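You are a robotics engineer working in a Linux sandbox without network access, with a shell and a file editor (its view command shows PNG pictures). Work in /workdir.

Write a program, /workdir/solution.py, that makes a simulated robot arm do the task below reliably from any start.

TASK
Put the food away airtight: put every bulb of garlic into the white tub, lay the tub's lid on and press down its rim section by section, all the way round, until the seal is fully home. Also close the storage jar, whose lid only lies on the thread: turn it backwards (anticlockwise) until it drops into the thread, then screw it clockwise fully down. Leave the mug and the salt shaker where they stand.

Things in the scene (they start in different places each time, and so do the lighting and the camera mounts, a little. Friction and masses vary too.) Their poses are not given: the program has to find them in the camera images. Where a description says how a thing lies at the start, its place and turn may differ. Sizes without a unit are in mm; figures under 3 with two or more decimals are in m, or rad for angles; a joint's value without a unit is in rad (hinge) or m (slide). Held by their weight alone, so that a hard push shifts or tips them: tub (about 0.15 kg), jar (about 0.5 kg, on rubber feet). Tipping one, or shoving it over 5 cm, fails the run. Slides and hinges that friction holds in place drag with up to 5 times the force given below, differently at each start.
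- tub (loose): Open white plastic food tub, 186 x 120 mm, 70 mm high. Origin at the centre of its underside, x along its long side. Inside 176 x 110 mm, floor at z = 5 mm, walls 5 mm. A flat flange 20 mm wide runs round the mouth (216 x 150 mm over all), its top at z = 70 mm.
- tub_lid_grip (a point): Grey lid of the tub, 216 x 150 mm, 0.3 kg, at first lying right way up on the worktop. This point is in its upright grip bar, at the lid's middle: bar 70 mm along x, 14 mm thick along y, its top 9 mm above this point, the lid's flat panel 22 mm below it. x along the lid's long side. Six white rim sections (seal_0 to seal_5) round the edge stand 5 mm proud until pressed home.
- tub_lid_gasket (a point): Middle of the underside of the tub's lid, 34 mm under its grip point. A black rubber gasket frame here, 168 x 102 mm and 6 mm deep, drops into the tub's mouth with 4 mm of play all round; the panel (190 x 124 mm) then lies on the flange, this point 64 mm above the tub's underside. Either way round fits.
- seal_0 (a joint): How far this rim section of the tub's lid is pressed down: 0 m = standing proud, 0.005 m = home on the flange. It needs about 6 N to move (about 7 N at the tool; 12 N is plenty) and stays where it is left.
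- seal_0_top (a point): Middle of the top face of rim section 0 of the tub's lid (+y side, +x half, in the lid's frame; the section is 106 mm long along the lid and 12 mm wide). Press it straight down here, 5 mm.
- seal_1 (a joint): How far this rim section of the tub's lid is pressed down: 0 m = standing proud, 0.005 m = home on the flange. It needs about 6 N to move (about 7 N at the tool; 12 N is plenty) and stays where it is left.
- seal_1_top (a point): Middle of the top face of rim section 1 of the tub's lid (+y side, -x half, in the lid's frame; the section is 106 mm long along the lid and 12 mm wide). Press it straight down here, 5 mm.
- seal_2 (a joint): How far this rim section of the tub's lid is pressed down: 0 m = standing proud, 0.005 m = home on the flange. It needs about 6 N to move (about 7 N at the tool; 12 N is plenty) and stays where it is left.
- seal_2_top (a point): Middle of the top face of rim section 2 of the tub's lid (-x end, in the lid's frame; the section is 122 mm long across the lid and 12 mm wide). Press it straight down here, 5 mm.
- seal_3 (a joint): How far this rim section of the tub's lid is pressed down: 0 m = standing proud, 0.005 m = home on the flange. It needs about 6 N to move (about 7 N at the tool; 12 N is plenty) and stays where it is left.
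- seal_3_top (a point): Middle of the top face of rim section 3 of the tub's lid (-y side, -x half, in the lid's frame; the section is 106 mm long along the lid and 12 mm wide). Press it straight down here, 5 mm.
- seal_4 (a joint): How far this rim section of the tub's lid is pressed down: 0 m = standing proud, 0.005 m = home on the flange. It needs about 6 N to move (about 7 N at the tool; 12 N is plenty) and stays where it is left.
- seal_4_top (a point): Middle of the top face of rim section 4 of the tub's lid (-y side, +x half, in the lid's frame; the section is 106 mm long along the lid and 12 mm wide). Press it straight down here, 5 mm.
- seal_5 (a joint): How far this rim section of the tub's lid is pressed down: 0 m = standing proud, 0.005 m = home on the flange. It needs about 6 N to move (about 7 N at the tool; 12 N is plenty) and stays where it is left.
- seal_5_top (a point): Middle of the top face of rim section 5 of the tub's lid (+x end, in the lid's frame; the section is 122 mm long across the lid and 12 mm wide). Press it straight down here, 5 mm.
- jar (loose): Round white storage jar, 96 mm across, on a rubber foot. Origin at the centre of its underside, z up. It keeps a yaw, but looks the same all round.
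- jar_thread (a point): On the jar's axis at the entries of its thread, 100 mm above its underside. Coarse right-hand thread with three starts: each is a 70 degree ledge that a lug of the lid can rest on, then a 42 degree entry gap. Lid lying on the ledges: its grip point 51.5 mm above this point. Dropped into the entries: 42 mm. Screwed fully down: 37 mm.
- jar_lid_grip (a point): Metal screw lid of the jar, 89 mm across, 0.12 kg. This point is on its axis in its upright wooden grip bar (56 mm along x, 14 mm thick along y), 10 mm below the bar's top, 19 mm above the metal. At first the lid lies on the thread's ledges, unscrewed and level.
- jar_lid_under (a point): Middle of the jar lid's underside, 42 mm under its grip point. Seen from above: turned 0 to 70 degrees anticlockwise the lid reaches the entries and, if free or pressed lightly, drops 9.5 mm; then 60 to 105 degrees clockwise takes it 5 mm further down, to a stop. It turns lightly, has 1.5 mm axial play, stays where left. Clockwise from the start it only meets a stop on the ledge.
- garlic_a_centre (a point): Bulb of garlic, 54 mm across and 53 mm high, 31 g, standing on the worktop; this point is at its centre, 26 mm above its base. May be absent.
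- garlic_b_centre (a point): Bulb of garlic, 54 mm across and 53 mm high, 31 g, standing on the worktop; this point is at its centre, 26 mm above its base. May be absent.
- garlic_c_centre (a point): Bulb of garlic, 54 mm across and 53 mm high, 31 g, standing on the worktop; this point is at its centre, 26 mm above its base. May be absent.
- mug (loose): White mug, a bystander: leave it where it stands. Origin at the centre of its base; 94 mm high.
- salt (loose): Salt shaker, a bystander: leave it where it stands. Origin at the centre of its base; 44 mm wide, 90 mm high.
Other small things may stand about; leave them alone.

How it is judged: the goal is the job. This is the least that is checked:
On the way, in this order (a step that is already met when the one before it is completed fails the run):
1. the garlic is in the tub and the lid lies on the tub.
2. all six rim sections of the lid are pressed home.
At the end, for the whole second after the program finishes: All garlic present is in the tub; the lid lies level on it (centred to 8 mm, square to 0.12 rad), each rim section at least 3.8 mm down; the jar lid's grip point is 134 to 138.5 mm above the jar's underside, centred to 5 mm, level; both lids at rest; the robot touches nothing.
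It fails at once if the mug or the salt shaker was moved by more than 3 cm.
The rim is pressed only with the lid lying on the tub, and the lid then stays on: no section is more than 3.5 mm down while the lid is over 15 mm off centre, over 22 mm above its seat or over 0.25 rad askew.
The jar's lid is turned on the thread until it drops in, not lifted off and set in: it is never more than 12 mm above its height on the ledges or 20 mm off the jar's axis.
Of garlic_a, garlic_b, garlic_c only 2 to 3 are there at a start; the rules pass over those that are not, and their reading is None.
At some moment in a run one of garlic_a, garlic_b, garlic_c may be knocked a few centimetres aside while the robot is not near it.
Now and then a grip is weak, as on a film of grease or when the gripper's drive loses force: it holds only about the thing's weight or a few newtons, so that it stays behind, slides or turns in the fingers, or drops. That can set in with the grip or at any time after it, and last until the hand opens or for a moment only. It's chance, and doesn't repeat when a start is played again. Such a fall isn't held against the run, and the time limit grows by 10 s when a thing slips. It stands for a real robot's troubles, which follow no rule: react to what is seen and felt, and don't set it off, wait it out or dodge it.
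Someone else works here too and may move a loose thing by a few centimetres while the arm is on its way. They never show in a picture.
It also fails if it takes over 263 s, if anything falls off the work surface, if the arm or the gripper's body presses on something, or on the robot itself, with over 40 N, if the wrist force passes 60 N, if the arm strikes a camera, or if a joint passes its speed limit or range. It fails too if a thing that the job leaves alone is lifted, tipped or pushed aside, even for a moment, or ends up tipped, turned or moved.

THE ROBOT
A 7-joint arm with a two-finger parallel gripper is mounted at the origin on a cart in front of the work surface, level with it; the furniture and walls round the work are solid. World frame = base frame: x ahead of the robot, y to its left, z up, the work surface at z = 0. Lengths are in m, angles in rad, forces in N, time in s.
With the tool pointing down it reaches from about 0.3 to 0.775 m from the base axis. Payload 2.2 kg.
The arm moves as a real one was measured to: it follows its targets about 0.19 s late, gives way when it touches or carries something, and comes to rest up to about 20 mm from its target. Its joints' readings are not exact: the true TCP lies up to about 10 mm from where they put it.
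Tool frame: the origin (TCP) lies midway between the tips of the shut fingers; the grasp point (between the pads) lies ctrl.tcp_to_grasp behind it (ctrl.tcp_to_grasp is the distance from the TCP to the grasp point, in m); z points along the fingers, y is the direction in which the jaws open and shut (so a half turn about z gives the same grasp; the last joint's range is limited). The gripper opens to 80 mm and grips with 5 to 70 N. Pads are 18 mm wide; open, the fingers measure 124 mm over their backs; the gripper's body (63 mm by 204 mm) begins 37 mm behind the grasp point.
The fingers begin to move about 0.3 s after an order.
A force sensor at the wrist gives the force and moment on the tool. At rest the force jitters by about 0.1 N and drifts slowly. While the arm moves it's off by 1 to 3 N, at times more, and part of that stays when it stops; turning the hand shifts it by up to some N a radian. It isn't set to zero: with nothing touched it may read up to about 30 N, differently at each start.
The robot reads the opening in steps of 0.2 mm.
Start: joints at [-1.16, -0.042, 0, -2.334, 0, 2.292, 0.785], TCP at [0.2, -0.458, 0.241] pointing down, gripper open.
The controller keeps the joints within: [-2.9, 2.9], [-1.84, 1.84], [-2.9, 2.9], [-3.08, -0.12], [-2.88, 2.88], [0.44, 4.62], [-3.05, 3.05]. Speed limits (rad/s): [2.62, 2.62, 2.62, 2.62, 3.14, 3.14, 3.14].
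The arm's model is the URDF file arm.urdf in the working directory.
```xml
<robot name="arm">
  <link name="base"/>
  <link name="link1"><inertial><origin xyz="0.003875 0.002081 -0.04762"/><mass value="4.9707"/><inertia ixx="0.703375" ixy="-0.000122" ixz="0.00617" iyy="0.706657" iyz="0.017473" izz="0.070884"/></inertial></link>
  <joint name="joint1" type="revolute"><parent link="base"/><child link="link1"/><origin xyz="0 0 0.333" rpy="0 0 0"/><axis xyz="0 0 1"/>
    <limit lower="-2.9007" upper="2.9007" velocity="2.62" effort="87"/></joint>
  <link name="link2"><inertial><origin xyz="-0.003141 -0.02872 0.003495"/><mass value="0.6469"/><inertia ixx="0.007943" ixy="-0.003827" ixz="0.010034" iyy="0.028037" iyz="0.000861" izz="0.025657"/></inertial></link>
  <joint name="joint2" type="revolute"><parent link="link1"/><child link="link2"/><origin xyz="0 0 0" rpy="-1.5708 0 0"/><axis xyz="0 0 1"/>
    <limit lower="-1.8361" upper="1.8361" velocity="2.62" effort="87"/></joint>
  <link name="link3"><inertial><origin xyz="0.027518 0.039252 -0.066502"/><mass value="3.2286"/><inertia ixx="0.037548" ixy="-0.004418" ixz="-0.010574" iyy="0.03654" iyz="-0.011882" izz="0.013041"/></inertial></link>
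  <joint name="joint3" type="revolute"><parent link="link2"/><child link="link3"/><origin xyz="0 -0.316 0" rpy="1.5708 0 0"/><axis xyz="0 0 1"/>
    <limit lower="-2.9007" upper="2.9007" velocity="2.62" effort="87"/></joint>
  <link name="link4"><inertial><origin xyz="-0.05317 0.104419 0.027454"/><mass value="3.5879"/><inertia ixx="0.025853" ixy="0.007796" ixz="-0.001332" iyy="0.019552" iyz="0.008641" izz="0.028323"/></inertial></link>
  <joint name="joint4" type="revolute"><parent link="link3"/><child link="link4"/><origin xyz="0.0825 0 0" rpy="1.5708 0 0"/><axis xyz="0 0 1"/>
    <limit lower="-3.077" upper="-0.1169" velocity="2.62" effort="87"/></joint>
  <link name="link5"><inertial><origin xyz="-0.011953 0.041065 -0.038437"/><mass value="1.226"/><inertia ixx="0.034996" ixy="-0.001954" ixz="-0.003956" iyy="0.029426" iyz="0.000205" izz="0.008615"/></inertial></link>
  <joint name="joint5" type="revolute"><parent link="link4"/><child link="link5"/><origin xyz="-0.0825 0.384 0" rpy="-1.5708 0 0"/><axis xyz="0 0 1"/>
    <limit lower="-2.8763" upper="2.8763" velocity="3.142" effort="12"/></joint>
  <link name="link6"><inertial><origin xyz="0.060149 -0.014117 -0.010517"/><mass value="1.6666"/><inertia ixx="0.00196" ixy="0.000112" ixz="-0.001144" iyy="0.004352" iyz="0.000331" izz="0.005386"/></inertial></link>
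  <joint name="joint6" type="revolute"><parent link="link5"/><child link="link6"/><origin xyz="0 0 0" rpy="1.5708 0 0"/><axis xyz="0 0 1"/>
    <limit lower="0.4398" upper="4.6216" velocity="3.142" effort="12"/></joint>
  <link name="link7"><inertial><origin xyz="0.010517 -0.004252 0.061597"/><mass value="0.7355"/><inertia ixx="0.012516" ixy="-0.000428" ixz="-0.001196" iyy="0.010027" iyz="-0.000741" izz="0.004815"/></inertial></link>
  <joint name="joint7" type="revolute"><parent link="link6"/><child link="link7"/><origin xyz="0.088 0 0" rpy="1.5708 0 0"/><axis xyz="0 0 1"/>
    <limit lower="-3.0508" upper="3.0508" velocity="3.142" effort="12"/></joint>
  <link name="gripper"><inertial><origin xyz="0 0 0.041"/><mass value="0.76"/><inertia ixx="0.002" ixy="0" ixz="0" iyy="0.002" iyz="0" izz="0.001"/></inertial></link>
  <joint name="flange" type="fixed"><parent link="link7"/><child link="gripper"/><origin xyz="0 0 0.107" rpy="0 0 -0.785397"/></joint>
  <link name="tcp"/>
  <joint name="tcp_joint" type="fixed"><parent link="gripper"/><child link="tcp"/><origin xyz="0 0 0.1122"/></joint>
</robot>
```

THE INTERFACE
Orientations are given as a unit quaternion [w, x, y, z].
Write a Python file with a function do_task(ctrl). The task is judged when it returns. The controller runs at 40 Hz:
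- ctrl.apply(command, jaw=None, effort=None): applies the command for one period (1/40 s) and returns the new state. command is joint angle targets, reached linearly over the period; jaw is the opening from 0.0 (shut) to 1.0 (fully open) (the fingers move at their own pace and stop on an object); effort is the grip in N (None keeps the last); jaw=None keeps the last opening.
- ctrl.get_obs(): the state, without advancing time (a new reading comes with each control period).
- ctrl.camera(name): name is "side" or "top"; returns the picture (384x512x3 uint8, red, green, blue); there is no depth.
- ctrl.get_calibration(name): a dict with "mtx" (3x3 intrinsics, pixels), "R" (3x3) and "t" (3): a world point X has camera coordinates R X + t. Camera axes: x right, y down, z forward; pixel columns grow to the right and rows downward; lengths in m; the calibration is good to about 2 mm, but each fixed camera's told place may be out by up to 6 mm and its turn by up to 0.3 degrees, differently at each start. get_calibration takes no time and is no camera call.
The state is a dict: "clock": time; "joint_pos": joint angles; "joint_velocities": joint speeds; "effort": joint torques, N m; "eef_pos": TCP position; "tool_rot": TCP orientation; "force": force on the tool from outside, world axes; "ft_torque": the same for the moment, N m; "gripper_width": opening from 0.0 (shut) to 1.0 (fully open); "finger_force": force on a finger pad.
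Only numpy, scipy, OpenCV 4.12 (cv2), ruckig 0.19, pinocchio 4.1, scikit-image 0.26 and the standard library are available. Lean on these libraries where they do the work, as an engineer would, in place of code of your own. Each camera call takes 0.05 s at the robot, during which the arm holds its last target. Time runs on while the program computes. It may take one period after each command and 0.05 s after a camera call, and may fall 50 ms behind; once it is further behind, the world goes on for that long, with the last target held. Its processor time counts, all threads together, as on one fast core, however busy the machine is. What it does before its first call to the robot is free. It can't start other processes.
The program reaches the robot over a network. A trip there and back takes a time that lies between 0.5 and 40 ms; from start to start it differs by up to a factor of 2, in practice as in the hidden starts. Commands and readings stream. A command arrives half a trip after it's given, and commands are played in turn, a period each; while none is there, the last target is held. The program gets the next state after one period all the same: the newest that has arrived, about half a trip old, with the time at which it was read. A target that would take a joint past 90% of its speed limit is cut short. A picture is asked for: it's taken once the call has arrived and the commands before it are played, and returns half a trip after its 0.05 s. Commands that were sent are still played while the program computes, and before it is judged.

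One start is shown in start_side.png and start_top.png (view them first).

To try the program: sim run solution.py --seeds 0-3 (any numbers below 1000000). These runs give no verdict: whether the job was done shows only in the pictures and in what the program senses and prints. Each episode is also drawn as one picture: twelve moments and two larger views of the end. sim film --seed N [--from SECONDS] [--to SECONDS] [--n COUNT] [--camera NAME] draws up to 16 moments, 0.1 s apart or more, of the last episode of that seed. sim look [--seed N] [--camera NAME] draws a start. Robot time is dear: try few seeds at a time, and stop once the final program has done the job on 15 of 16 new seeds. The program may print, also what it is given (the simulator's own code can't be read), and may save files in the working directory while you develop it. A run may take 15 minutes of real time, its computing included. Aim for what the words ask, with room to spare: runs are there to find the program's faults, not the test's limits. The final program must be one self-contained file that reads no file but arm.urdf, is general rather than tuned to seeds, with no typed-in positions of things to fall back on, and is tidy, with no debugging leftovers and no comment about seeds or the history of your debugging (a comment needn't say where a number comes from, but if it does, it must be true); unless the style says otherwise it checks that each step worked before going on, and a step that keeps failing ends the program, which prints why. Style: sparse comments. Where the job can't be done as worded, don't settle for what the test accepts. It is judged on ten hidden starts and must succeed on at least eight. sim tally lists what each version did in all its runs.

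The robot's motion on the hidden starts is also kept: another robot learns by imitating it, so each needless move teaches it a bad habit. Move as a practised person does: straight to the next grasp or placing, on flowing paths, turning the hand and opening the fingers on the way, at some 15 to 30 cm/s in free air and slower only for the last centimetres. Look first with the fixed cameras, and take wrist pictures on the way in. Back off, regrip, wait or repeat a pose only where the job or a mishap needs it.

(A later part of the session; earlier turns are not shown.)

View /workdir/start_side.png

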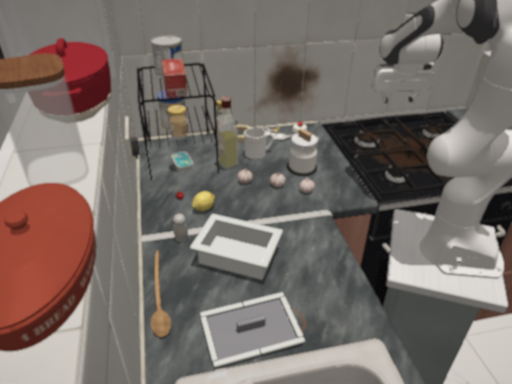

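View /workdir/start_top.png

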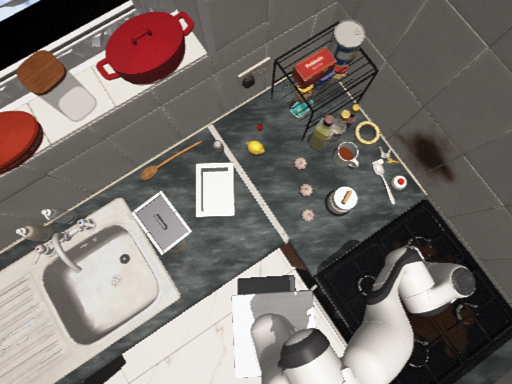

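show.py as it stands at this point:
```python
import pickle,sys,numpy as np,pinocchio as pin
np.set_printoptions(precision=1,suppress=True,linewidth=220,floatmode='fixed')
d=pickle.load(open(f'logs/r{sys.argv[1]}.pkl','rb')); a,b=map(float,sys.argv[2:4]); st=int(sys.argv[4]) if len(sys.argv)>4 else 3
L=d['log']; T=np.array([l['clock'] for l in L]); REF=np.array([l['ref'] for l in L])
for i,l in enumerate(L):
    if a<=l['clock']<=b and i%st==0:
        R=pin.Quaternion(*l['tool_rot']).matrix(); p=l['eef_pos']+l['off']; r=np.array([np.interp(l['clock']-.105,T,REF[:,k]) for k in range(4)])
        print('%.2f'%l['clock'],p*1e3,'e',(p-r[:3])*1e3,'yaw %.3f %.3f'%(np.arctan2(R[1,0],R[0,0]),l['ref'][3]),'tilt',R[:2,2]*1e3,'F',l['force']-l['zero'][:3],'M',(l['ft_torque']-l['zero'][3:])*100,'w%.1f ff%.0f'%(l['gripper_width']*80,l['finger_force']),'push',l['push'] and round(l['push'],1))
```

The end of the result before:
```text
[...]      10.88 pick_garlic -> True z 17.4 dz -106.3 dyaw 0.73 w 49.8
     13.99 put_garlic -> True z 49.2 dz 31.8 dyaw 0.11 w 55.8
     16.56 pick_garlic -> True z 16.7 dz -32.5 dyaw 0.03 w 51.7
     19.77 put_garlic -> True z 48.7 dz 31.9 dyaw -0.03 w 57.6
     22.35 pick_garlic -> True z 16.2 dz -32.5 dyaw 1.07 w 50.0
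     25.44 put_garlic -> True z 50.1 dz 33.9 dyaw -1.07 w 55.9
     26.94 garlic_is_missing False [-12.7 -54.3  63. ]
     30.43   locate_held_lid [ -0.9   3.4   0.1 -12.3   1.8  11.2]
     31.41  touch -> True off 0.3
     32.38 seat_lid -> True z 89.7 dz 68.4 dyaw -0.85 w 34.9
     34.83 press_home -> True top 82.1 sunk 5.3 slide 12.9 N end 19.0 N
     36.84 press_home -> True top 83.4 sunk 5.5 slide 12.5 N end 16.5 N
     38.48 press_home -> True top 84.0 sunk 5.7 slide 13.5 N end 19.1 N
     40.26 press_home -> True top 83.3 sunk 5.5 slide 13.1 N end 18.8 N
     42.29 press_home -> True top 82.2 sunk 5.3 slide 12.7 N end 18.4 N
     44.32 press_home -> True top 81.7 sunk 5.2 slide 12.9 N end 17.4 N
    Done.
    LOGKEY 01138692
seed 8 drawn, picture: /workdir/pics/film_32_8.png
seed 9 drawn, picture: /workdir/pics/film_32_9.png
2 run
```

```bash
cd /workdir && python show.py 8 30.6 32.3 2 | cut -c1-170; python show.py 8 36.4 37.3 2 | cut -c1-170; echo; python show.py 8 3.0 9.0 3 | cut -c1-170
```

View /workdir/pics/film_32_8.png

```text
30.61 [415.7  57.3 119.7] e [-1.9 -0.5 -0.3] yaw 0.118 0.117 tilt [-2.8 -0.4] F [0.5 0.3 3.1] M [10.5 -2.4 -0.6] w16.9 ff0 push None
30.66 [410.8  48.8 119.7] e [-1.8 -0.8 -0.3] yaw 0.117 0.117 tilt [-2.5 -0.3] F [ 1.3 -0.4  2.6] M [ 6.2 -0.5 -0.4] w11.9 ff0 push None
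30.71 [406.5  41.4 120.0] e [-1.5 -0.9  0.1] yaw 0.117 0.117 tilt [-1.8 -0.2] F [1.6 0.4 2.5] M [ 4.7  0.5 -0.9] w7.1 ff0 push None
30.84 [399.6  29.0 117.0] e [-0.6 -0.8  1.6] yaw 0.117 0.117 tilt [1.8 0.1] F [-0.5  0.8  1.3] M [-3.0 -1.5  0.7] w0.6 ff0 push None
30.89 [398.3  27.1 112.8] e [-1.2 -1.5  1.6] yaw 0.118 0.117 tilt [1.8 0.1] F [-0.7 -0.3  1.2] M [-1.0 -1.6 -0.3] w0.4 ff0 push None
30.94 [397.2  26.3 107.9] e [-1.5 -1.2  0.9] yaw 0.118 0.117 tilt [-0.6 -0.0] F [-1.1 -0.1  1.8] M [-7.6 11.9 -1.9] w0.4 ff0 push None
30.99 [397.3  26.4 102.7] e [-1.2 -0.8  0.9] yaw 0.118 0.117 tilt [-0.7 -0.1] F [-0.5  0.6  0.6] M [ 3.4 -1.8  0.7] w0.4 ff0 push None
31.04 [397.6  26.5  97.7] e [-1.0 -0.7  0.8] yaw 0.119 0.117 tilt [-0.9 -0.1] F [0.3 1.2 0.5] M [ 5.3 -2.1 -0.5] w0.4 ff0 push None
31.09 [398.0  26.6  93.6] e [-0.6 -0.6  0.7] yaw 0.119 0.117 tilt [-0.9 -0.1] F [-0.9  0.7  0.4] M [ 3.9 -3.2 -0.0] w0.4 ff0 push None
31.14 [398.3  26.6  90.8] e [-0.3 -0.6  0.7] yaw 0.119 0.117 tilt [-0.9 -0.1] F [-0.1  0.7 -0.0] M [ 4.1 -2.6  0.5] w0.4 ff0 push None
31.19 [398.6  26.6  89.3] e [-0.0 -0.6  0.8] yaw 0.119 0.117 tilt [-0.5 -0.0] F [-0.2  0.8  0.4] M [ 4.9 -4.1 -0.1] w0.4 ff0 push None
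31.24 [398.8  26.6  88.4] e [ 0.2 -0.6  1.2] yaw 0.119 0.117 tilt [0.4 0.0] F [-0.6  0.5  1.0] M [ 5.1 -3.6  0.2] w0.4 ff0 push None
31.29 [399.0  26.6  87.7] e [ 0.4 -0.6  1.5] yaw 0.119 0.117 tilt [1.2 0.1] F [-0.3  0.4  1.0] M [ 4.5 -3.0  0.4] w0.4 ff0 push None
31.34 [399.0  26.7  86.7] e [ 0.4 -0.6  1.6] yaw 0.119 0.117 tilt [1.6 0.1] F [-0.3 -0.0  0.8] M [ 4.2 -3.4  0.2] w0.4 ff0 push None
31.39 [399.0  26.7  85.7] e [ 0.4 -0.6  1.7] yaw 0.119 0.117 tilt [1.8 0.1] F [0.0 0.5 1.0] M [ 4.3 -2.8  0.3] w0.4 ff0 push None
31.44 [398.9  26.6  84.5] e [ 0.4 -0.6  1.6] yaw 0.119 0.117 tilt [1.7 0.1] F [-0.3  0.1  0.7] M [ 4.3 -2.1  0.5] w0.4 ff0 push None
31.49 [398.8  26.6  83.3] e [ 0.3 -0.6  1.5] yaw 0.119 0.117 tilt [1.5 0.1] F [0.2 0.5 0.4] M [ 5.3 -3.0  0.8] w0.4 ff0 push None
31.54 [398.7  26.6  82.1] e [ 0.1 -0.6  1.4] yaw 0.119 0.117 tilt [1.3 0.1] F [0.5 0.5 1.0] M [ 4.8 -2.1 -0.1] w0.4 ff0 push None
31.59 [398.6  26.6  80.8] e [ 0.0 -0.6  1.2] yaw 0.119 0.117 tilt [1.2 0.1] F [0.5 0.7 1.1] M [ 4.3 -2.3  0.1] w0.4 ff0 push None
31.64 [398.5  26.6  79.5] e [-0.1 -0.6  1.0] yaw 0.119 0.117 tilt [1.0 0.1] F [0.1 0.9 0.6] M [ 5.0 -3.1 -0.2] w0.4 ff0 push None
31.69 [398.4  26.6  78.3] e [-0.2 -0.6  0.9] yaw 0.119 0.117 tilt [1.0 0.1] F [-0.4  1.0  1.0] M [ 4.8 -3.2 -0.3] w0.4 ff0 push None
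31.74 [398.3  26.6  77.1] e [-0.2 -0.6  0.8] yaw 0.119 0.117 tilt [1.0 0.1] F [-0.1  0.6  1.1] M [ 5.0 -3.0 -0.3] w0.4 ff0 push None
31.79 [398.3  26.6  76.0] e [-0.3 -0.6  0.8] yaw 0.119 0.117 tilt [0.9 0.1] F [0.0 0.8 0.8] M [ 4.8 -1.8 -0.5] w0.4 ff0 push None
31.84 [398.4  26.6  75.0] e [-0.2 -0.6  0.9] yaw 0.119 0.117 tilt [0.9 0.1] F [-0.2  0.9  0.8] M [ 4.6 -2.4  0.7] w0.4 ff0 push None
31.89 [398.5  26.6  73.9] e [-0.1 -0.6  0.9] yaw 0.119 0.117 tilt [1.0 0.1] F [-0.3  0.5  0.6] M [ 4.2 -2.2 -0.3] w0.4 ff0 push None
31.94 [398.7  26.6  72.9] e [ 0.1 -0.6  1.0] yaw 0.119 0.117 tilt [1.0 0.1] F [-0.4  0.7  0.7] M [ 4.6 -2.7  0.2] w0.4 ff0 push None
31.99 [398.9  26.6  72.1] e [ 0.3 -0.6  1.4] yaw 0.119 0.117 tilt [1.5 0.1] F [-4.0  0.0 11.1] M [-16.0  82.4  -0.1] w0.4 ff6 push None
32.04 [399.2  26.7  72.3] e [ 0.6 -0.5 -0.4] yaw 0.119 0.117 tilt [2.4 0.2] F [-1.3 -0.1  2.9] M [-7.7 22.3 -0.5] w0.4 ff1 push None
32.09 [399.2  26.7  72.3] e [ 0.6 -0.5 -1.4] yaw 0.119 0.117 tilt [2.4 0.2] F [-0.9  0.4  2.3] M [-0.2  5.1  0.5] w0.4 ff1 push None
32.14 [399.2  26.7  73.0] e [ 0.6 -0.5 -1.8] yaw 0.119 0.117 tilt [2.1 0.2] F [-0.6  0.7 -0.5] M [ 5.5 -1.6 -0.3] w0.4 ff0 push None
32.19 [399.1  26.7  75.4] e [ 0.5 -0.5 -2.0] yaw 0.119 0.117 tilt [0.8 0.1] F [-0.3  0.6 -0.6] M [ 4.9 -1.6  0.4] w0.4 ff0 push None
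32.24 [399.2  26.7  80.1] e [ 0.6 -0.5 -1.7] yaw 0.119 0.117 tilt [-0.0 -0.0] F [ 0.5 -0.2 -0.5] M [ 4.6 -1.6 -0.3] w0.4 ff0 push None
32.29 [399.5  26.7  87.1] e [ 0.9 -0.5 -1.1] yaw 0.119 0.117 tilt [0.1 0.0] F [ 0.2 -0.8 -0.2] M [ 3.8 -3.1 -0.2] w0.4 ff0 push None
36.43 [398.4  28.0  87.1] e [-0.2  0.8 -0.1] yaw 0.118 0.117 tilt [-1.3 -0.1] F [ 1.3 -1.6 -0.7] M [-8.5 -0.9 -0.1] w0.4 ff0 push None
36.48 [398.5  28.0  86.4] e [-0.0  0.8  0.3] yaw 0.118 0.117 tilt [-0.3 -0.0] F [ 1.1 -1.1 -0.9] M [-8.8 -1.4  0.0] w0.4 ff0 push None
36.53 [398.6  28.0  85.5] e [0.1 0.8 0.5] yaw 0.118 0.117 tilt [0.3 0.0] F [ 1.2 -1.2 -0.7] M [-8.9 -1.1  0.6] w0.4 ff0 push None
36.58 [398.6  28.0  84.5] e [0.1 0.8 0.6] yaw 0.118 0.117 tilt [0.6 0.1] F [ 1.0 -1.4 -0.6] M [-9.4 -0.8  0.2] w0.4 ff0 push None
36.63 [398.6  28.0  83.4] e [0.0 0.8 0.6] yaw 0.118 0.117 tilt [0.6 0.1] F [ 0.8 -1.4 -0.6] M [-8.6 -0.5 -0.2] w0.4 ff0 push None
36.68 [398.5  28.0  82.2] e [-0.1  0.8  0.5] yaw 0.118 0.117 tilt [0.4 0.0] F [ 1.1 -1.4 -0.7] M [-8.9 -0.4  0.5] w0.4 ff0 push None
36.73 [398.4  28.0  81.0] e [-0.2  0.8  0.3] yaw 0.118 0.117 tilt [0.2 0.0] F [ 1.5 -1.3 -0.5] M [-8.1 -1.1  0.2] w0.4 ff0 push None
36.78 [398.3  27.9  79.7] e [-0.3  0.7  0.2] yaw 0.118 0.117 tilt [-0.0  0.0] F [ 1.5 -1.2 -0.8] M [-9.0 -0.1  0.6] w0.4 ff0 push None
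36.83 [398.2  27.9  78.5] e [-0.4  0.7  0.0] yaw 0.118 0.117 tilt [-0.2  0.0] F [ 1.0 -1.1 -1.1] M [-8.6 -0.2  0.0] w0.4 ff0 push None
36.88 [398.1  27.9  77.3] e [-0.4  0.7 -0.1] yaw 0.118 0.117 tilt [-0.3  0.0] F [ 0.9 -0.8 -0.8] M [-8.1 -0.2  0.3] w0.4 ff0 push None
36.93 [398.2  27.9  76.2] e [-0.3  0.7 -0.1] yaw 0.118 0.117 tilt [-0.4 -0.0] F [ 1.2 -1.5 -0.5] M [-8.5  0.8  0.5] w0.4 ff0 push None
36.98 [398.4  27.9  75.1] e [-0.2  0.7 -0.0] yaw 0.118 0.117 tilt [-0.4  0.0] F [ 1.0 -1.2 -0.6] M [-8.1 -0.3  0.5] w0.4 ff0 push None
37.03 [398.7  28.0  74.1] e [0.1 0.8 0.0] yaw 0.118 0.117 tilt [-0.3  0.0] F [ 1.1 -1.3 -0.3] M [-8.9 -1.0 -0.8] w0.4 ff0 push None
37.08 [398.8  28.0  73.0] e [0.2 0.8 0.1] yaw 0.118 0.117 tilt [-0.2  0.0] F [ 1.2 -1.1 -0.3] M [-8.3 -2.1  0.2] w0.4 ff0 push None
37.13 [398.9  28.0  72.1] e [0.3 0.8 0.2] yaw 0.118 0.117 tilt [0.4 0.1] F [-2.8 -1.8 10.1] M [-19.8  93.1  -1.2] w0.4 ff6 push None
37.18 [399.2  27.9  72.1] e [0.6 0.7 1.4] yaw 0.117 0.117 tilt [1.6 0.2] F [-0.8 -1.1  4.7] M [-9.1 44.8 -0.0] w0.4 ff3 push None
37.23 [399.3  27.9  72.2] e [0.7 0.7 0.2] yaw 0.117 0.117 tilt [2.0 0.2] F [-0.3 -1.4  2.2] M [-9.7 25.0 -0.9] w0.4 ff2 push None
37.28 [399.3  27.9  72.2] e [ 0.7  0.7 -0.6] yaw 0.117 0.117 tilt [1.9 0.2] F [ 1.0 -1.1  1.6] M [-8.0 -0.1  0.9] w0.4 ff1 push None

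3.00 [ 460.0 -256.1  135.3] e [0.2 0.2 0.3] yaw 1.023 1.021 tilt [-1.2  0.5] F [-0.8 -1.1 -0.3] M [-6.2  6.9 -1.8] w42.0 ff0 push None
3.08 [ 460.1 -256.1  133.0] e [0.3 0.1 0.3] yaw 1.023 1.021 tilt [-1.3  0.5] F [-0.8 -1.7 -0.0] M [-6.4  7.6 -1.8] w42.0 ff0 push None
3.15 [ 460.8 -256.5  131.6] e [ 0.9 -0.2  1.1] yaw 1.023 1.021 tilt [ 1.5 -1.0] F [0.0 0.8 3.2] M [ 25.5 -20.8   6.1] w42.0 ff2 push None
3.31 [ 460.9 -256.0  133.0] e [1.1 0.3 0.4] yaw 1.023 1.021 tilt [ 5.2 -3.0] F [-0.3 -1.0 -0.5] M [-9.8  2.5 -3.8] w42.0 ff0 push None
3.38 [ 461.6 -256.3  135.4] e [1.8 0.0 2.3] yaw 1.023 1.021 tilt [ 9.1 -5.1] F [ 0.2 -1.3  2.0] M [-15.6  -5.1  -2.9] w42.0 ff0 push None
3.46 [ 460.9 -255.8  135.2] e [1.1 0.4 2.0] yaw 1.023 1.021 tilt [ 6.0 -3.4] F [-1.1 -0.6 -0.3] M [-6.8  9.9 -2.5] w42.0 ff0 push None
3.53 [ 459.9 -255.3  134.2] e [0.1 1.0 1.0] yaw 1.023 1.021 tilt [ 1.4 -0.9] F [-0.7 -0.4 -0.5] M [-7.1  9.5 -1.8] w39.2 ff0 push None
3.61 [ 459.4 -255.0  133.2] e [-0.4  1.2 -0.0] yaw 1.023 1.021 tilt [-0.9  0.4] F [-0.8 -0.8 -0.1] M [-6.9  9.4 -1.3] w32.9 ff0 push None
3.68 [ 459.3 -255.1  132.5] e [-0.5  1.2 -0.7] yaw 1.022 1.021 tilt [-2.0  1.0] F [ 0.2 -1.2  0.2] M [-22.3  -9.7  -2.0] w25.6 ff1 push None
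3.76 [ 460.6 -256.1  133.5] e [0.7 0.2 0.3] yaw 1.022 1.021 tilt [ 0.6 -0.5] F [ 1.2 -2.5  0.6] M [-37.6 -24.4  -2.4] w18.2 ff1 push None
3.83 [ 461.6 -257.1  134.5] e [ 1.8 -0.8  1.3] yaw 1.021 1.021 tilt [ 3.1 -1.8] F [ 1.6 -2.1 -0.2] M [-37.2 -33.0  -2.5] w14.1 ff33 push None
3.91 [ 461.5 -257.1  134.5] e [ 1.7 -0.9  1.3] yaw 1.021 1.022 tilt [ 3.0 -1.8] F [ 1.1 -1.4 -0.7] M [-23.3 -27.9  -0.9] w14.1 ff33 push 3.0
3.98 [ 461.3 -257.0  134.3] e [ 1.5 -0.8  0.0] yaw 1.021 1.031 tilt [ 2.6 -1.6] F [ 1.7 -1.7 -0.3] M [-34.3 -45.4   0.1] w14.1 ff33 push 3.0
4.06 [ 461.0 -256.9  133.6] e [ 1.2 -0.6 -0.9] yaw 1.024 1.061 tilt [ 1.8 -1.1] F [ 1.7 -2.1  1.6] M [-45.0 -55.2  -4.1] w14.1 ff33 push 3.0
4.13 [ 461.2 -257.0  133.4] e [ 1.4 -0.7 -0.8] yaw 1.044 1.111 tilt [ 2.8 -1.7] F [ 1.1 -2.8  2.2] M [-52.3 -34.0  -9.8] w14.1 ff33 push 3.0
4.21 [ 461.2 -257.0  133.4] e [ 1.4 -0.7 -0.1] yaw 1.089 1.171 tilt [ 2.8 -1.7] F [ 0.0 -3.1  2.5] M [-55.2 -22.6  -7.7] w14.1 ff33 push 3.0
4.28 [ 461.1 -257.0  133.3] e [ 1.3 -0.7 -0.1] yaw 1.148 1.231 tilt [ 2.7 -1.6] F [ 1.2 -2.5  2.5] M [-51.7 -23.2  -6.8] w14.1 ff33 push 3.0
4.36 [ 461.1 -256.9  133.3] e [ 1.2 -0.7 -0.1] yaw 1.207 1.291 tilt [ 2.5 -1.5] F [ 0.6 -1.9  2.8] M [-42.6 -19.1  -5.8] w14.1 ff33 push 3.0
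4.43 [ 460.9 -256.9  133.1] e [ 1.1 -0.6 -0.2] yaw 1.267 1.351 tilt [ 2.3 -1.4] F [ 1.5 -3.4  2.9] M [-57.5 -40.1  -5.8] w14.1 ff34 push 3.0
4.51 [ 460.9 -256.9  133.1] e [ 1.1 -0.6 -0.1] yaw 1.327 1.411 tilt [ 2.2 -1.4] F [ 1.4 -2.8  3.2] M [-50.7 -36.8  -5.2] w14.1 ff34 push 3.0
4.58 [ 460.9 -256.8  133.1] e [ 1.1 -0.6 -0.0] yaw 1.387 1.471 tilt [ 2.2 -1.3] F [ 1.5 -2.1  4.0] M [-39.7 -33.3  -4.8] w13.9 ff34 push 3.0
4.66 [ 460.8 -256.8  133.0] e [ 1.0 -0.5 -0.1] yaw 1.447 1.531 tilt [ 2.0 -1.3] F [ 1.1 -0.7  4.0] M [-27.1 -26.6  -5.6] w13.9 ff34 push 3.0
4.73 [ 460.7 -256.7  132.9] e [ 0.9 -0.5 -0.2] yaw 1.508 1.591 tilt [ 1.8 -1.1] F [ 1.7 -1.6  2.1] M [-40.6 -42.1  -4.0] w13.9 ff34 push 3.0
4.81 [ 460.6 -256.8  132.9] e [ 0.8 -0.5 -0.1] yaw 1.567 1.651 tilt [ 1.7 -1.1] F [ 0.2 -1.1  3.2] M [-41.5  -8.6 -14.6] w13.9 ff34 push 3.0
4.88 [ 460.3 -256.6  132.6] e [ 0.5 -0.3 -0.3] yaw 1.625 1.711 tilt [ 1.0 -0.7] F [ 0.9 -0.7  4.0] M [-25.7 -18.2 -16.5] w13.8 ff34 push 3.0
4.96 [ 460.0 -256.4  132.4] e [ 0.2 -0.2 -0.5] yaw 1.684 1.731 tilt [ 0.4 -0.4] F [-1.4  0.5  4.4] M [-16.1  -0.5 -18.4] w13.8 ff35 push 3.0
5.03 [ 460.0 -256.4  132.3] e [ 0.1 -0.1 -0.2] yaw 1.738 1.731 tilt [ 0.1 -0.2] F [-1.4 -0.1  5.2] M [-7.4 16.5 -3.3] w13.8 ff35 push 3.0
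5.11 [ 460.0 -256.4  132.3] e [ 0.1 -0.1 -0.0] yaw 1.741 1.731 tilt [ 0.1 -0.2] F [-1.1 -0.1  4.9] M [-12.6  13.7 -18.5] w13.8 ff35 push 3.0
5.18 [ 460.0 -256.4  132.3] e [ 0.1 -0.1 -0.0] yaw 1.738 1.731 tilt [ 0.1 -0.2] F [-1.3 -0.1  5.1] M [ -7.4  15.0 -10.3] w13.8 ff34 push 3.0
5.26 [ 460.0 -256.4  132.3] e [ 0.1 -0.1 -0.0] yaw 1.732 1.731 tilt [ 0.1 -0.2] F [-1.1  0.3  5.2] M [-5.3 14.2 -2.5] w13.8 ff34 push 3.0
5.33 [ 460.0 -256.4  132.3] e [ 0.1 -0.1  0.0] yaw 1.731 1.731 tilt [ 0.1 -0.2] F [-1.2  0.1  5.2] M [-2.9 14.5 -0.3] w13.8 ff34 push 3.0
5.41 [ 460.0 -256.4  132.3] e [ 0.1 -0.1 -0.0] yaw 1.731 1.731 tilt [ 0.1 -0.2] F [-1.0  0.2  5.4] M [-3.8 16.2 -0.3] w13.8 ff34 push 3.0
5.48 [ 460.0 -256.4  132.3] e [ 0.1 -0.1 -0.0] yaw 1.731 1.731 tilt [ 0.1 -0.2] F [-1.2 -0.0  5.3] M [-3.8 15.3  0.5] w13.8 ff34 push 3.0
5.56 [ 460.0 -256.4  132.3] e [ 0.1 -0.1 -0.0] yaw 1.731 1.731 tilt [ 0.1 -0.2] F [-1.0  0.1  5.3] M [-3.1 15.5  0.3] w13.8 ff34 push 3.0
5.63 [ 460.0 -256.4  132.4] e [ 0.1 -0.1  0.0] yaw 1.731 1.731 tilt [ 0.1 -0.2] F [-1.0  0.1  4.9] M [-2.7 15.5 -0.5] w13.8 ff34 push 3.0
5.71 [ 460.0 -256.4  132.4] e [ 0.1 -0.1  0.0] yaw 1.731 1.731 tilt [ 0.2 -0.2] F [-1.1  0.1  4.5] M [-2.9 15.3  0.1] w13.8 ff34 push 3.0
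5.78 [ 460.0 -256.4  132.4] e [ 0.1 -0.1  0.0] yaw 1.731 1.731 tilt [ 0.2 -0.3] F [-1.1  0.3  4.2] M [-2.1 16.4  0.1] w13.8 ff34 push 3.0
5.86 [ 460.0 -256.4  132.4] e [ 0.1 -0.1  0.0] yaw 1.731 1.731 tilt [ 0.2 -0.3] F [-1.0  0.1  4.0] M [-2.9 14.7 -1.2] w13.8 ff34 push 3.0
5.93 [ 460.0 -256.4  132.4] e [ 0.2 -0.1  0.0] yaw 1.731 1.731 tilt [ 0.3 -0.3] F [-1.1  0.1  3.8] M [-3.4 14.8 -0.3] w13.8 ff34 push 3.0
6.01 [ 460.0 -256.4  132.5] e [ 0.2 -0.2  0.0] yaw 1.731 1.731 tilt [ 0.3 -0.3] F [-1.1  0.1  3.8] M [-3.2 15.1  0.1] w13.8 ff34 push 3.0
6.08 [ 460.0 -256.4  132.5] e [ 0.2 -0.2  0.0] yaw 1.731 1.731 tilt [ 0.3 -0.3] F [-1.3  0.3  3.5] M [-3.0 15.2 -0.4] w13.8 ff34 push 3.0
6.16 [ 460.0 -256.4  132.5] e [ 0.2 -0.2  0.0] yaw 1.731 1.726 tilt [ 0.3 -0.3] F [-1.2  0.3  3.5] M [-2.4 16.2 -0.7] w13.8 ff34 push 3.0
6.23 [ 460.0 -256.4  132.5] e [ 0.2 -0.2  0.0] yaw 1.730 1.704 tilt [ 0.3 -0.3] F [-1.3  0.5  3.5] M [-1.9 16.0  1.8] w13.8 ff34 push 3.0
6.31 [ 460.0 -256.4  132.5] e [ 0.2 -0.2  0.0] yaw 1.716 1.657 tilt [ 0.4 -0.4] F [-1.5  0.4  3.2] M [-4.5 27.8  8.6] w13.8 ff34 push 3.0
6.38 [ 460.0 -256.4  132.5] e [ 0.2 -0.2  0.0] yaw 1.678 1.594 tilt [ 0.4 -0.4] F [-1.7  0.4  3.3] M [-3.8 32.1  8.9] w13.8 ff34 push 3.0
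6.46 [ 460.0 -256.4  132.5] e [ 0.2 -0.2  0.0] yaw 1.618 1.527 tilt [ 0.4 -0.4] F [-1.8  0.3  3.3] M [-0.7 36.5  7.1] w13.8 ff34 push 3.0
6.53 [ 460.0 -256.4  132.5] e [ 0.2 -0.2 -0.0] yaw 1.551 1.459 tilt [ 0.4 -0.4] F [-2.1 -0.6  2.9] M [ 0.7 30.0  6.5] w13.8 ff34 push 3.0
6.61 [ 460.0 -256.4  132.5] e [ 0.2 -0.2  0.0] yaw 1.484 1.392 tilt [ 0.5 -0.4] F [-0.5  0.1  3.4] M [-3.0 13.8  6.2] w13.8 ff34 push 3.0
6.68 [ 460.0 -256.5  132.6] e [ 0.2 -0.2  0.1] yaw 1.417 1.324 tilt [ 0.5 -0.4] F [ 0.1 -0.4  0.6] M [-13.9 -13.3   3.3] w13.8 ff34 push 3.0
6.76 [ 460.1 -256.5  132.6] e [ 0.2 -0.2  0.1] yaw 1.350 1.257 tilt [ 0.6 -0.5] F [0.3 0.0 2.6] M [-15.3 -12.6   6.1] w13.8 ff34 push 3.0
6.83 [ 460.1 -256.5  132.7] e [ 0.2 -0.2  0.1] yaw 1.282 1.189 tilt [ 0.7 -0.5] F [ 0.9 -1.3  1.8] M [ -6.8 -43.4   6.9] w13.8 ff35 push 3.0
6.91 [ 460.1 -256.5  132.7] e [ 0.3 -0.2  0.0] yaw 1.215 1.122 tilt [ 0.8 -0.6] F [ 1.3 -0.6  2.2] M [ -1.1 -52.4   6.3] w13.8 ff35 push 3.0
6.98 [ 460.1 -256.5  132.7] e [ 0.3 -0.2  0.0] yaw 1.147 1.054 tilt [ 0.8 -0.6] F [ 1.8 -0.9  1.8] M [ -1.9 -53.7   6.1] w13.8 ff35 push 3.0
7.06 [ 460.1 -256.5  132.7] e [ 0.3 -0.2  0.0] yaw 1.080 0.987 tilt [ 0.8 -0.6] F [ 2.2 -0.9  1.2] M [ -6.1 -52.9   6.3] w13.8 ff35 push 3.0
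7.13 [ 460.2 -256.5  132.7] e [ 0.3 -0.2  0.0] yaw 1.012 0.919 tilt [ 0.9 -0.6] F [ 1.9 -0.6  1.3] M [ -7.7 -52.3   4.8] w13.8 ff35 push 3.0
7.21 [ 460.2 -256.5  132.8] e [ 0.3 -0.2  0.0] yaw 0.944 0.852 tilt [ 0.9 -0.6] F [ 0.8 -1.2  1.0] M [-12.5 -51.2   3.5] w13.8 ff35 push 3.0
7.28 [ 460.1 -256.5  132.7] e [ 0.3 -0.2 -0.1] yaw 0.876 0.784 tilt [ 0.8 -0.6] F [ 1.3 -2.0 -2.1] M [-16.3 -24.4   2.1] w13.8 ff34 push 3.0
7.36 [ 460.0 -256.4  132.3] e [ 0.2 -0.1 -0.5] yaw 0.808 0.717 tilt [ 0.1 -0.2] F [ 0.7 -2.0 -1.3] M [-27.5 -30.1   2.1] w13.8 ff34 push 3.0
7.43 [ 460.1 -256.4  131.9] e [ 0.2 -0.2 -0.7] yaw 0.740 0.649 tilt [ 0.3 -0.3] F [ 0.1 -2.5  0.0] M [-26.6 -35.3   3.6] w13.8 ff34 push 3.0
7.51 [ 460.2 -256.5  131.4] e [ 0.3 -0.2 -0.7] yaw 0.673 0.582 tilt [ 0.6 -0.5] F [ 1.3 -2.3  2.0] M [-28.6 -39.6   2.2] w13.8 ff34 push 3.0
7.58 [ 460.4 -256.6  131.0] e [ 0.5 -0.3 -0.8] yaw 0.606 0.514 tilt [ 1.4 -0.9] F [ 1.1 -2.7  2.3] M [-26.7 -45.9   4.5] w13.8 ff34 push 3.0
7.66 [ 460.4 -256.6  130.9] e [ 0.5 -0.3 -0.4] yaw 0.538 0.447 tilt [ 1.4 -0.9] F [ 0.2 -2.0  0.0] M [-23.3 -34.9   2.9] w13.8 ff34 push 3.0
7.73 [ 460.0 -256.4  130.6] e [ 0.2 -0.1 -0.4] yaw 0.471 0.379 tilt [ 0.6 -0.5] F [ 0.5 -2.5  0.3] M [-27.6 -34.6   2.3] w13.8 ff34 push 3.0
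7.81 [ 460.0 -256.4  130.2] e [ 0.2 -0.1 -0.7] yaw 0.403 0.312 tilt [ 0.7 -0.5] F [ 1.3 -2.9  2.8] M [-31.4 -41.3   3.9] w13.8 ff34 push 3.0
7.88 [ 460.1 -256.4  129.7] e [ 0.3 -0.2 -0.7] yaw 0.336 0.244 tilt [ 1.0 -0.7] F [ 0.9 -3.6  2.0] M [-39.7 -42.9   4.7] w13.8 ff34 push 3.0
7.96 [ 460.0 -256.4  129.5] e [ 0.2 -0.2 -0.6] yaw 0.268 0.177 tilt [ 0.7 -0.5] F [-0.3 -3.7  2.8] M [-37.8 -38.3   4.7] w13.8 ff34 push 3.0
8.03 [ 460.0 -256.4  129.2] e [ 0.1 -0.1 -0.3] yaw 0.201 0.109 tilt [ 0.3 -0.3] F [-0.5 -2.9  1.5] M [-24.3 -31.0   5.2] w13.8 ff34 push 3.0
8.11 [ 459.8 -256.3  128.8] e [-0.0 -0.0 -0.7] yaw 0.133 0.042 tilt [-0.4  0.1] F [-0.5 -2.6  0.7] M [-29.3 -37.7   2.1] w13.8 ff34 push 3.0
8.18 [ 459.7 -256.3  128.6] e [-0.1 -0.0 -0.5] yaw 0.066 -0.026 tilt [-0.7  0.2] F [-1.8 -4.5  1.9] M [-29.3 -34.1   6.0] w13.8 ff34 push 3.0
8.26 [ 459.9 -256.4  128.1] e [ 0.1 -0.1 -0.5] yaw -0.002 -0.093 tilt [ 0.0 -0.1] F [-0.1 -4.3  2.6] M [-35.1 -33.8   3.8] w13.8 ff34 push 3.0
8.33 [ 460.0 -256.5  128.0] e [ 0.2 -0.2 -0.5] yaw -0.069 -0.161 tilt [ 0.5 -0.4] F [-0.6 -3.7  6.1] M [-30.9 -20.9   9.7] w13.8 ff34 push 3.0
8.41 [ 460.0 -256.6  128.0] e [ 0.1 -0.3  0.0] yaw -0.136 -0.228 tilt [ 0.5 -0.4] F [-0.8 -4.7  4.7] M [-54.4 -27.2  12.3] w13.8 ff34 push 3.0
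8.48 [ 459.9 -256.7  128.0] e [ 0.1 -0.4  0.0] yaw -0.202 -0.296 tilt [ 0.5 -0.4] F [-0.9 -3.4  4.3] M [-30.6 -37.9  16.3] w13.8 ff34 push 3.0
8.56 [ 459.9 -256.7  128.0] e [ 0.1 -0.4  0.0] yaw -0.269 -0.363 tilt [ 0.5 -0.4] F [-2.3 -2.9  5.7] M [-15.4 -23.2  18.6] w13.8 ff34 push 3.0
8.63 [ 459.9 -256.7  118.7] e [ 0.1 -0.4 -9.3] yaw -0.336 -0.408 tilt [ 0.5 -0.4] F [-2.2 -2.0  6.7] M [ -1.8 -22.7  18.5] w13.8 ff34 push None
8.71 [ 459.9 -256.7  118.7] e [ 0.1 -0.4 -9.3] yaw -0.404 -0.408 tilt [ 0.6 -0.5] F [-1.8 -2.5  4.9] M [  1.6 -25.0  17.5] w13.8 ff34 push None
8.78 [ 460.0 -256.7  119.0] e [ 0.2 -0.5  0.3] yaw -0.426 -0.408 tilt [ 1.1 -0.7] F [-2.2 -2.3  1.4] M [  2.3 -15.8   6.1] w13.8 ff34 push None
8.86 [ 460.0 -256.7  119.0] e [ 0.2 -0.5  0.3] yaw -0.425 -0.408 tilt [ 1.1 -0.7] F [-2.3 -2.3  1.9] M [  0.8 -11.9   1.4] w13.8 ff34 push None
8.93 [ 460.0 -256.7  119.0] e [ 0.2 -0.5  0.3] yaw -0.417 -0.408 tilt [ 1.1 -0.7] F [-2.7 -2.9  1.4] M [-8.4  0.5 -3.7] w13.8 ff34 push None
```

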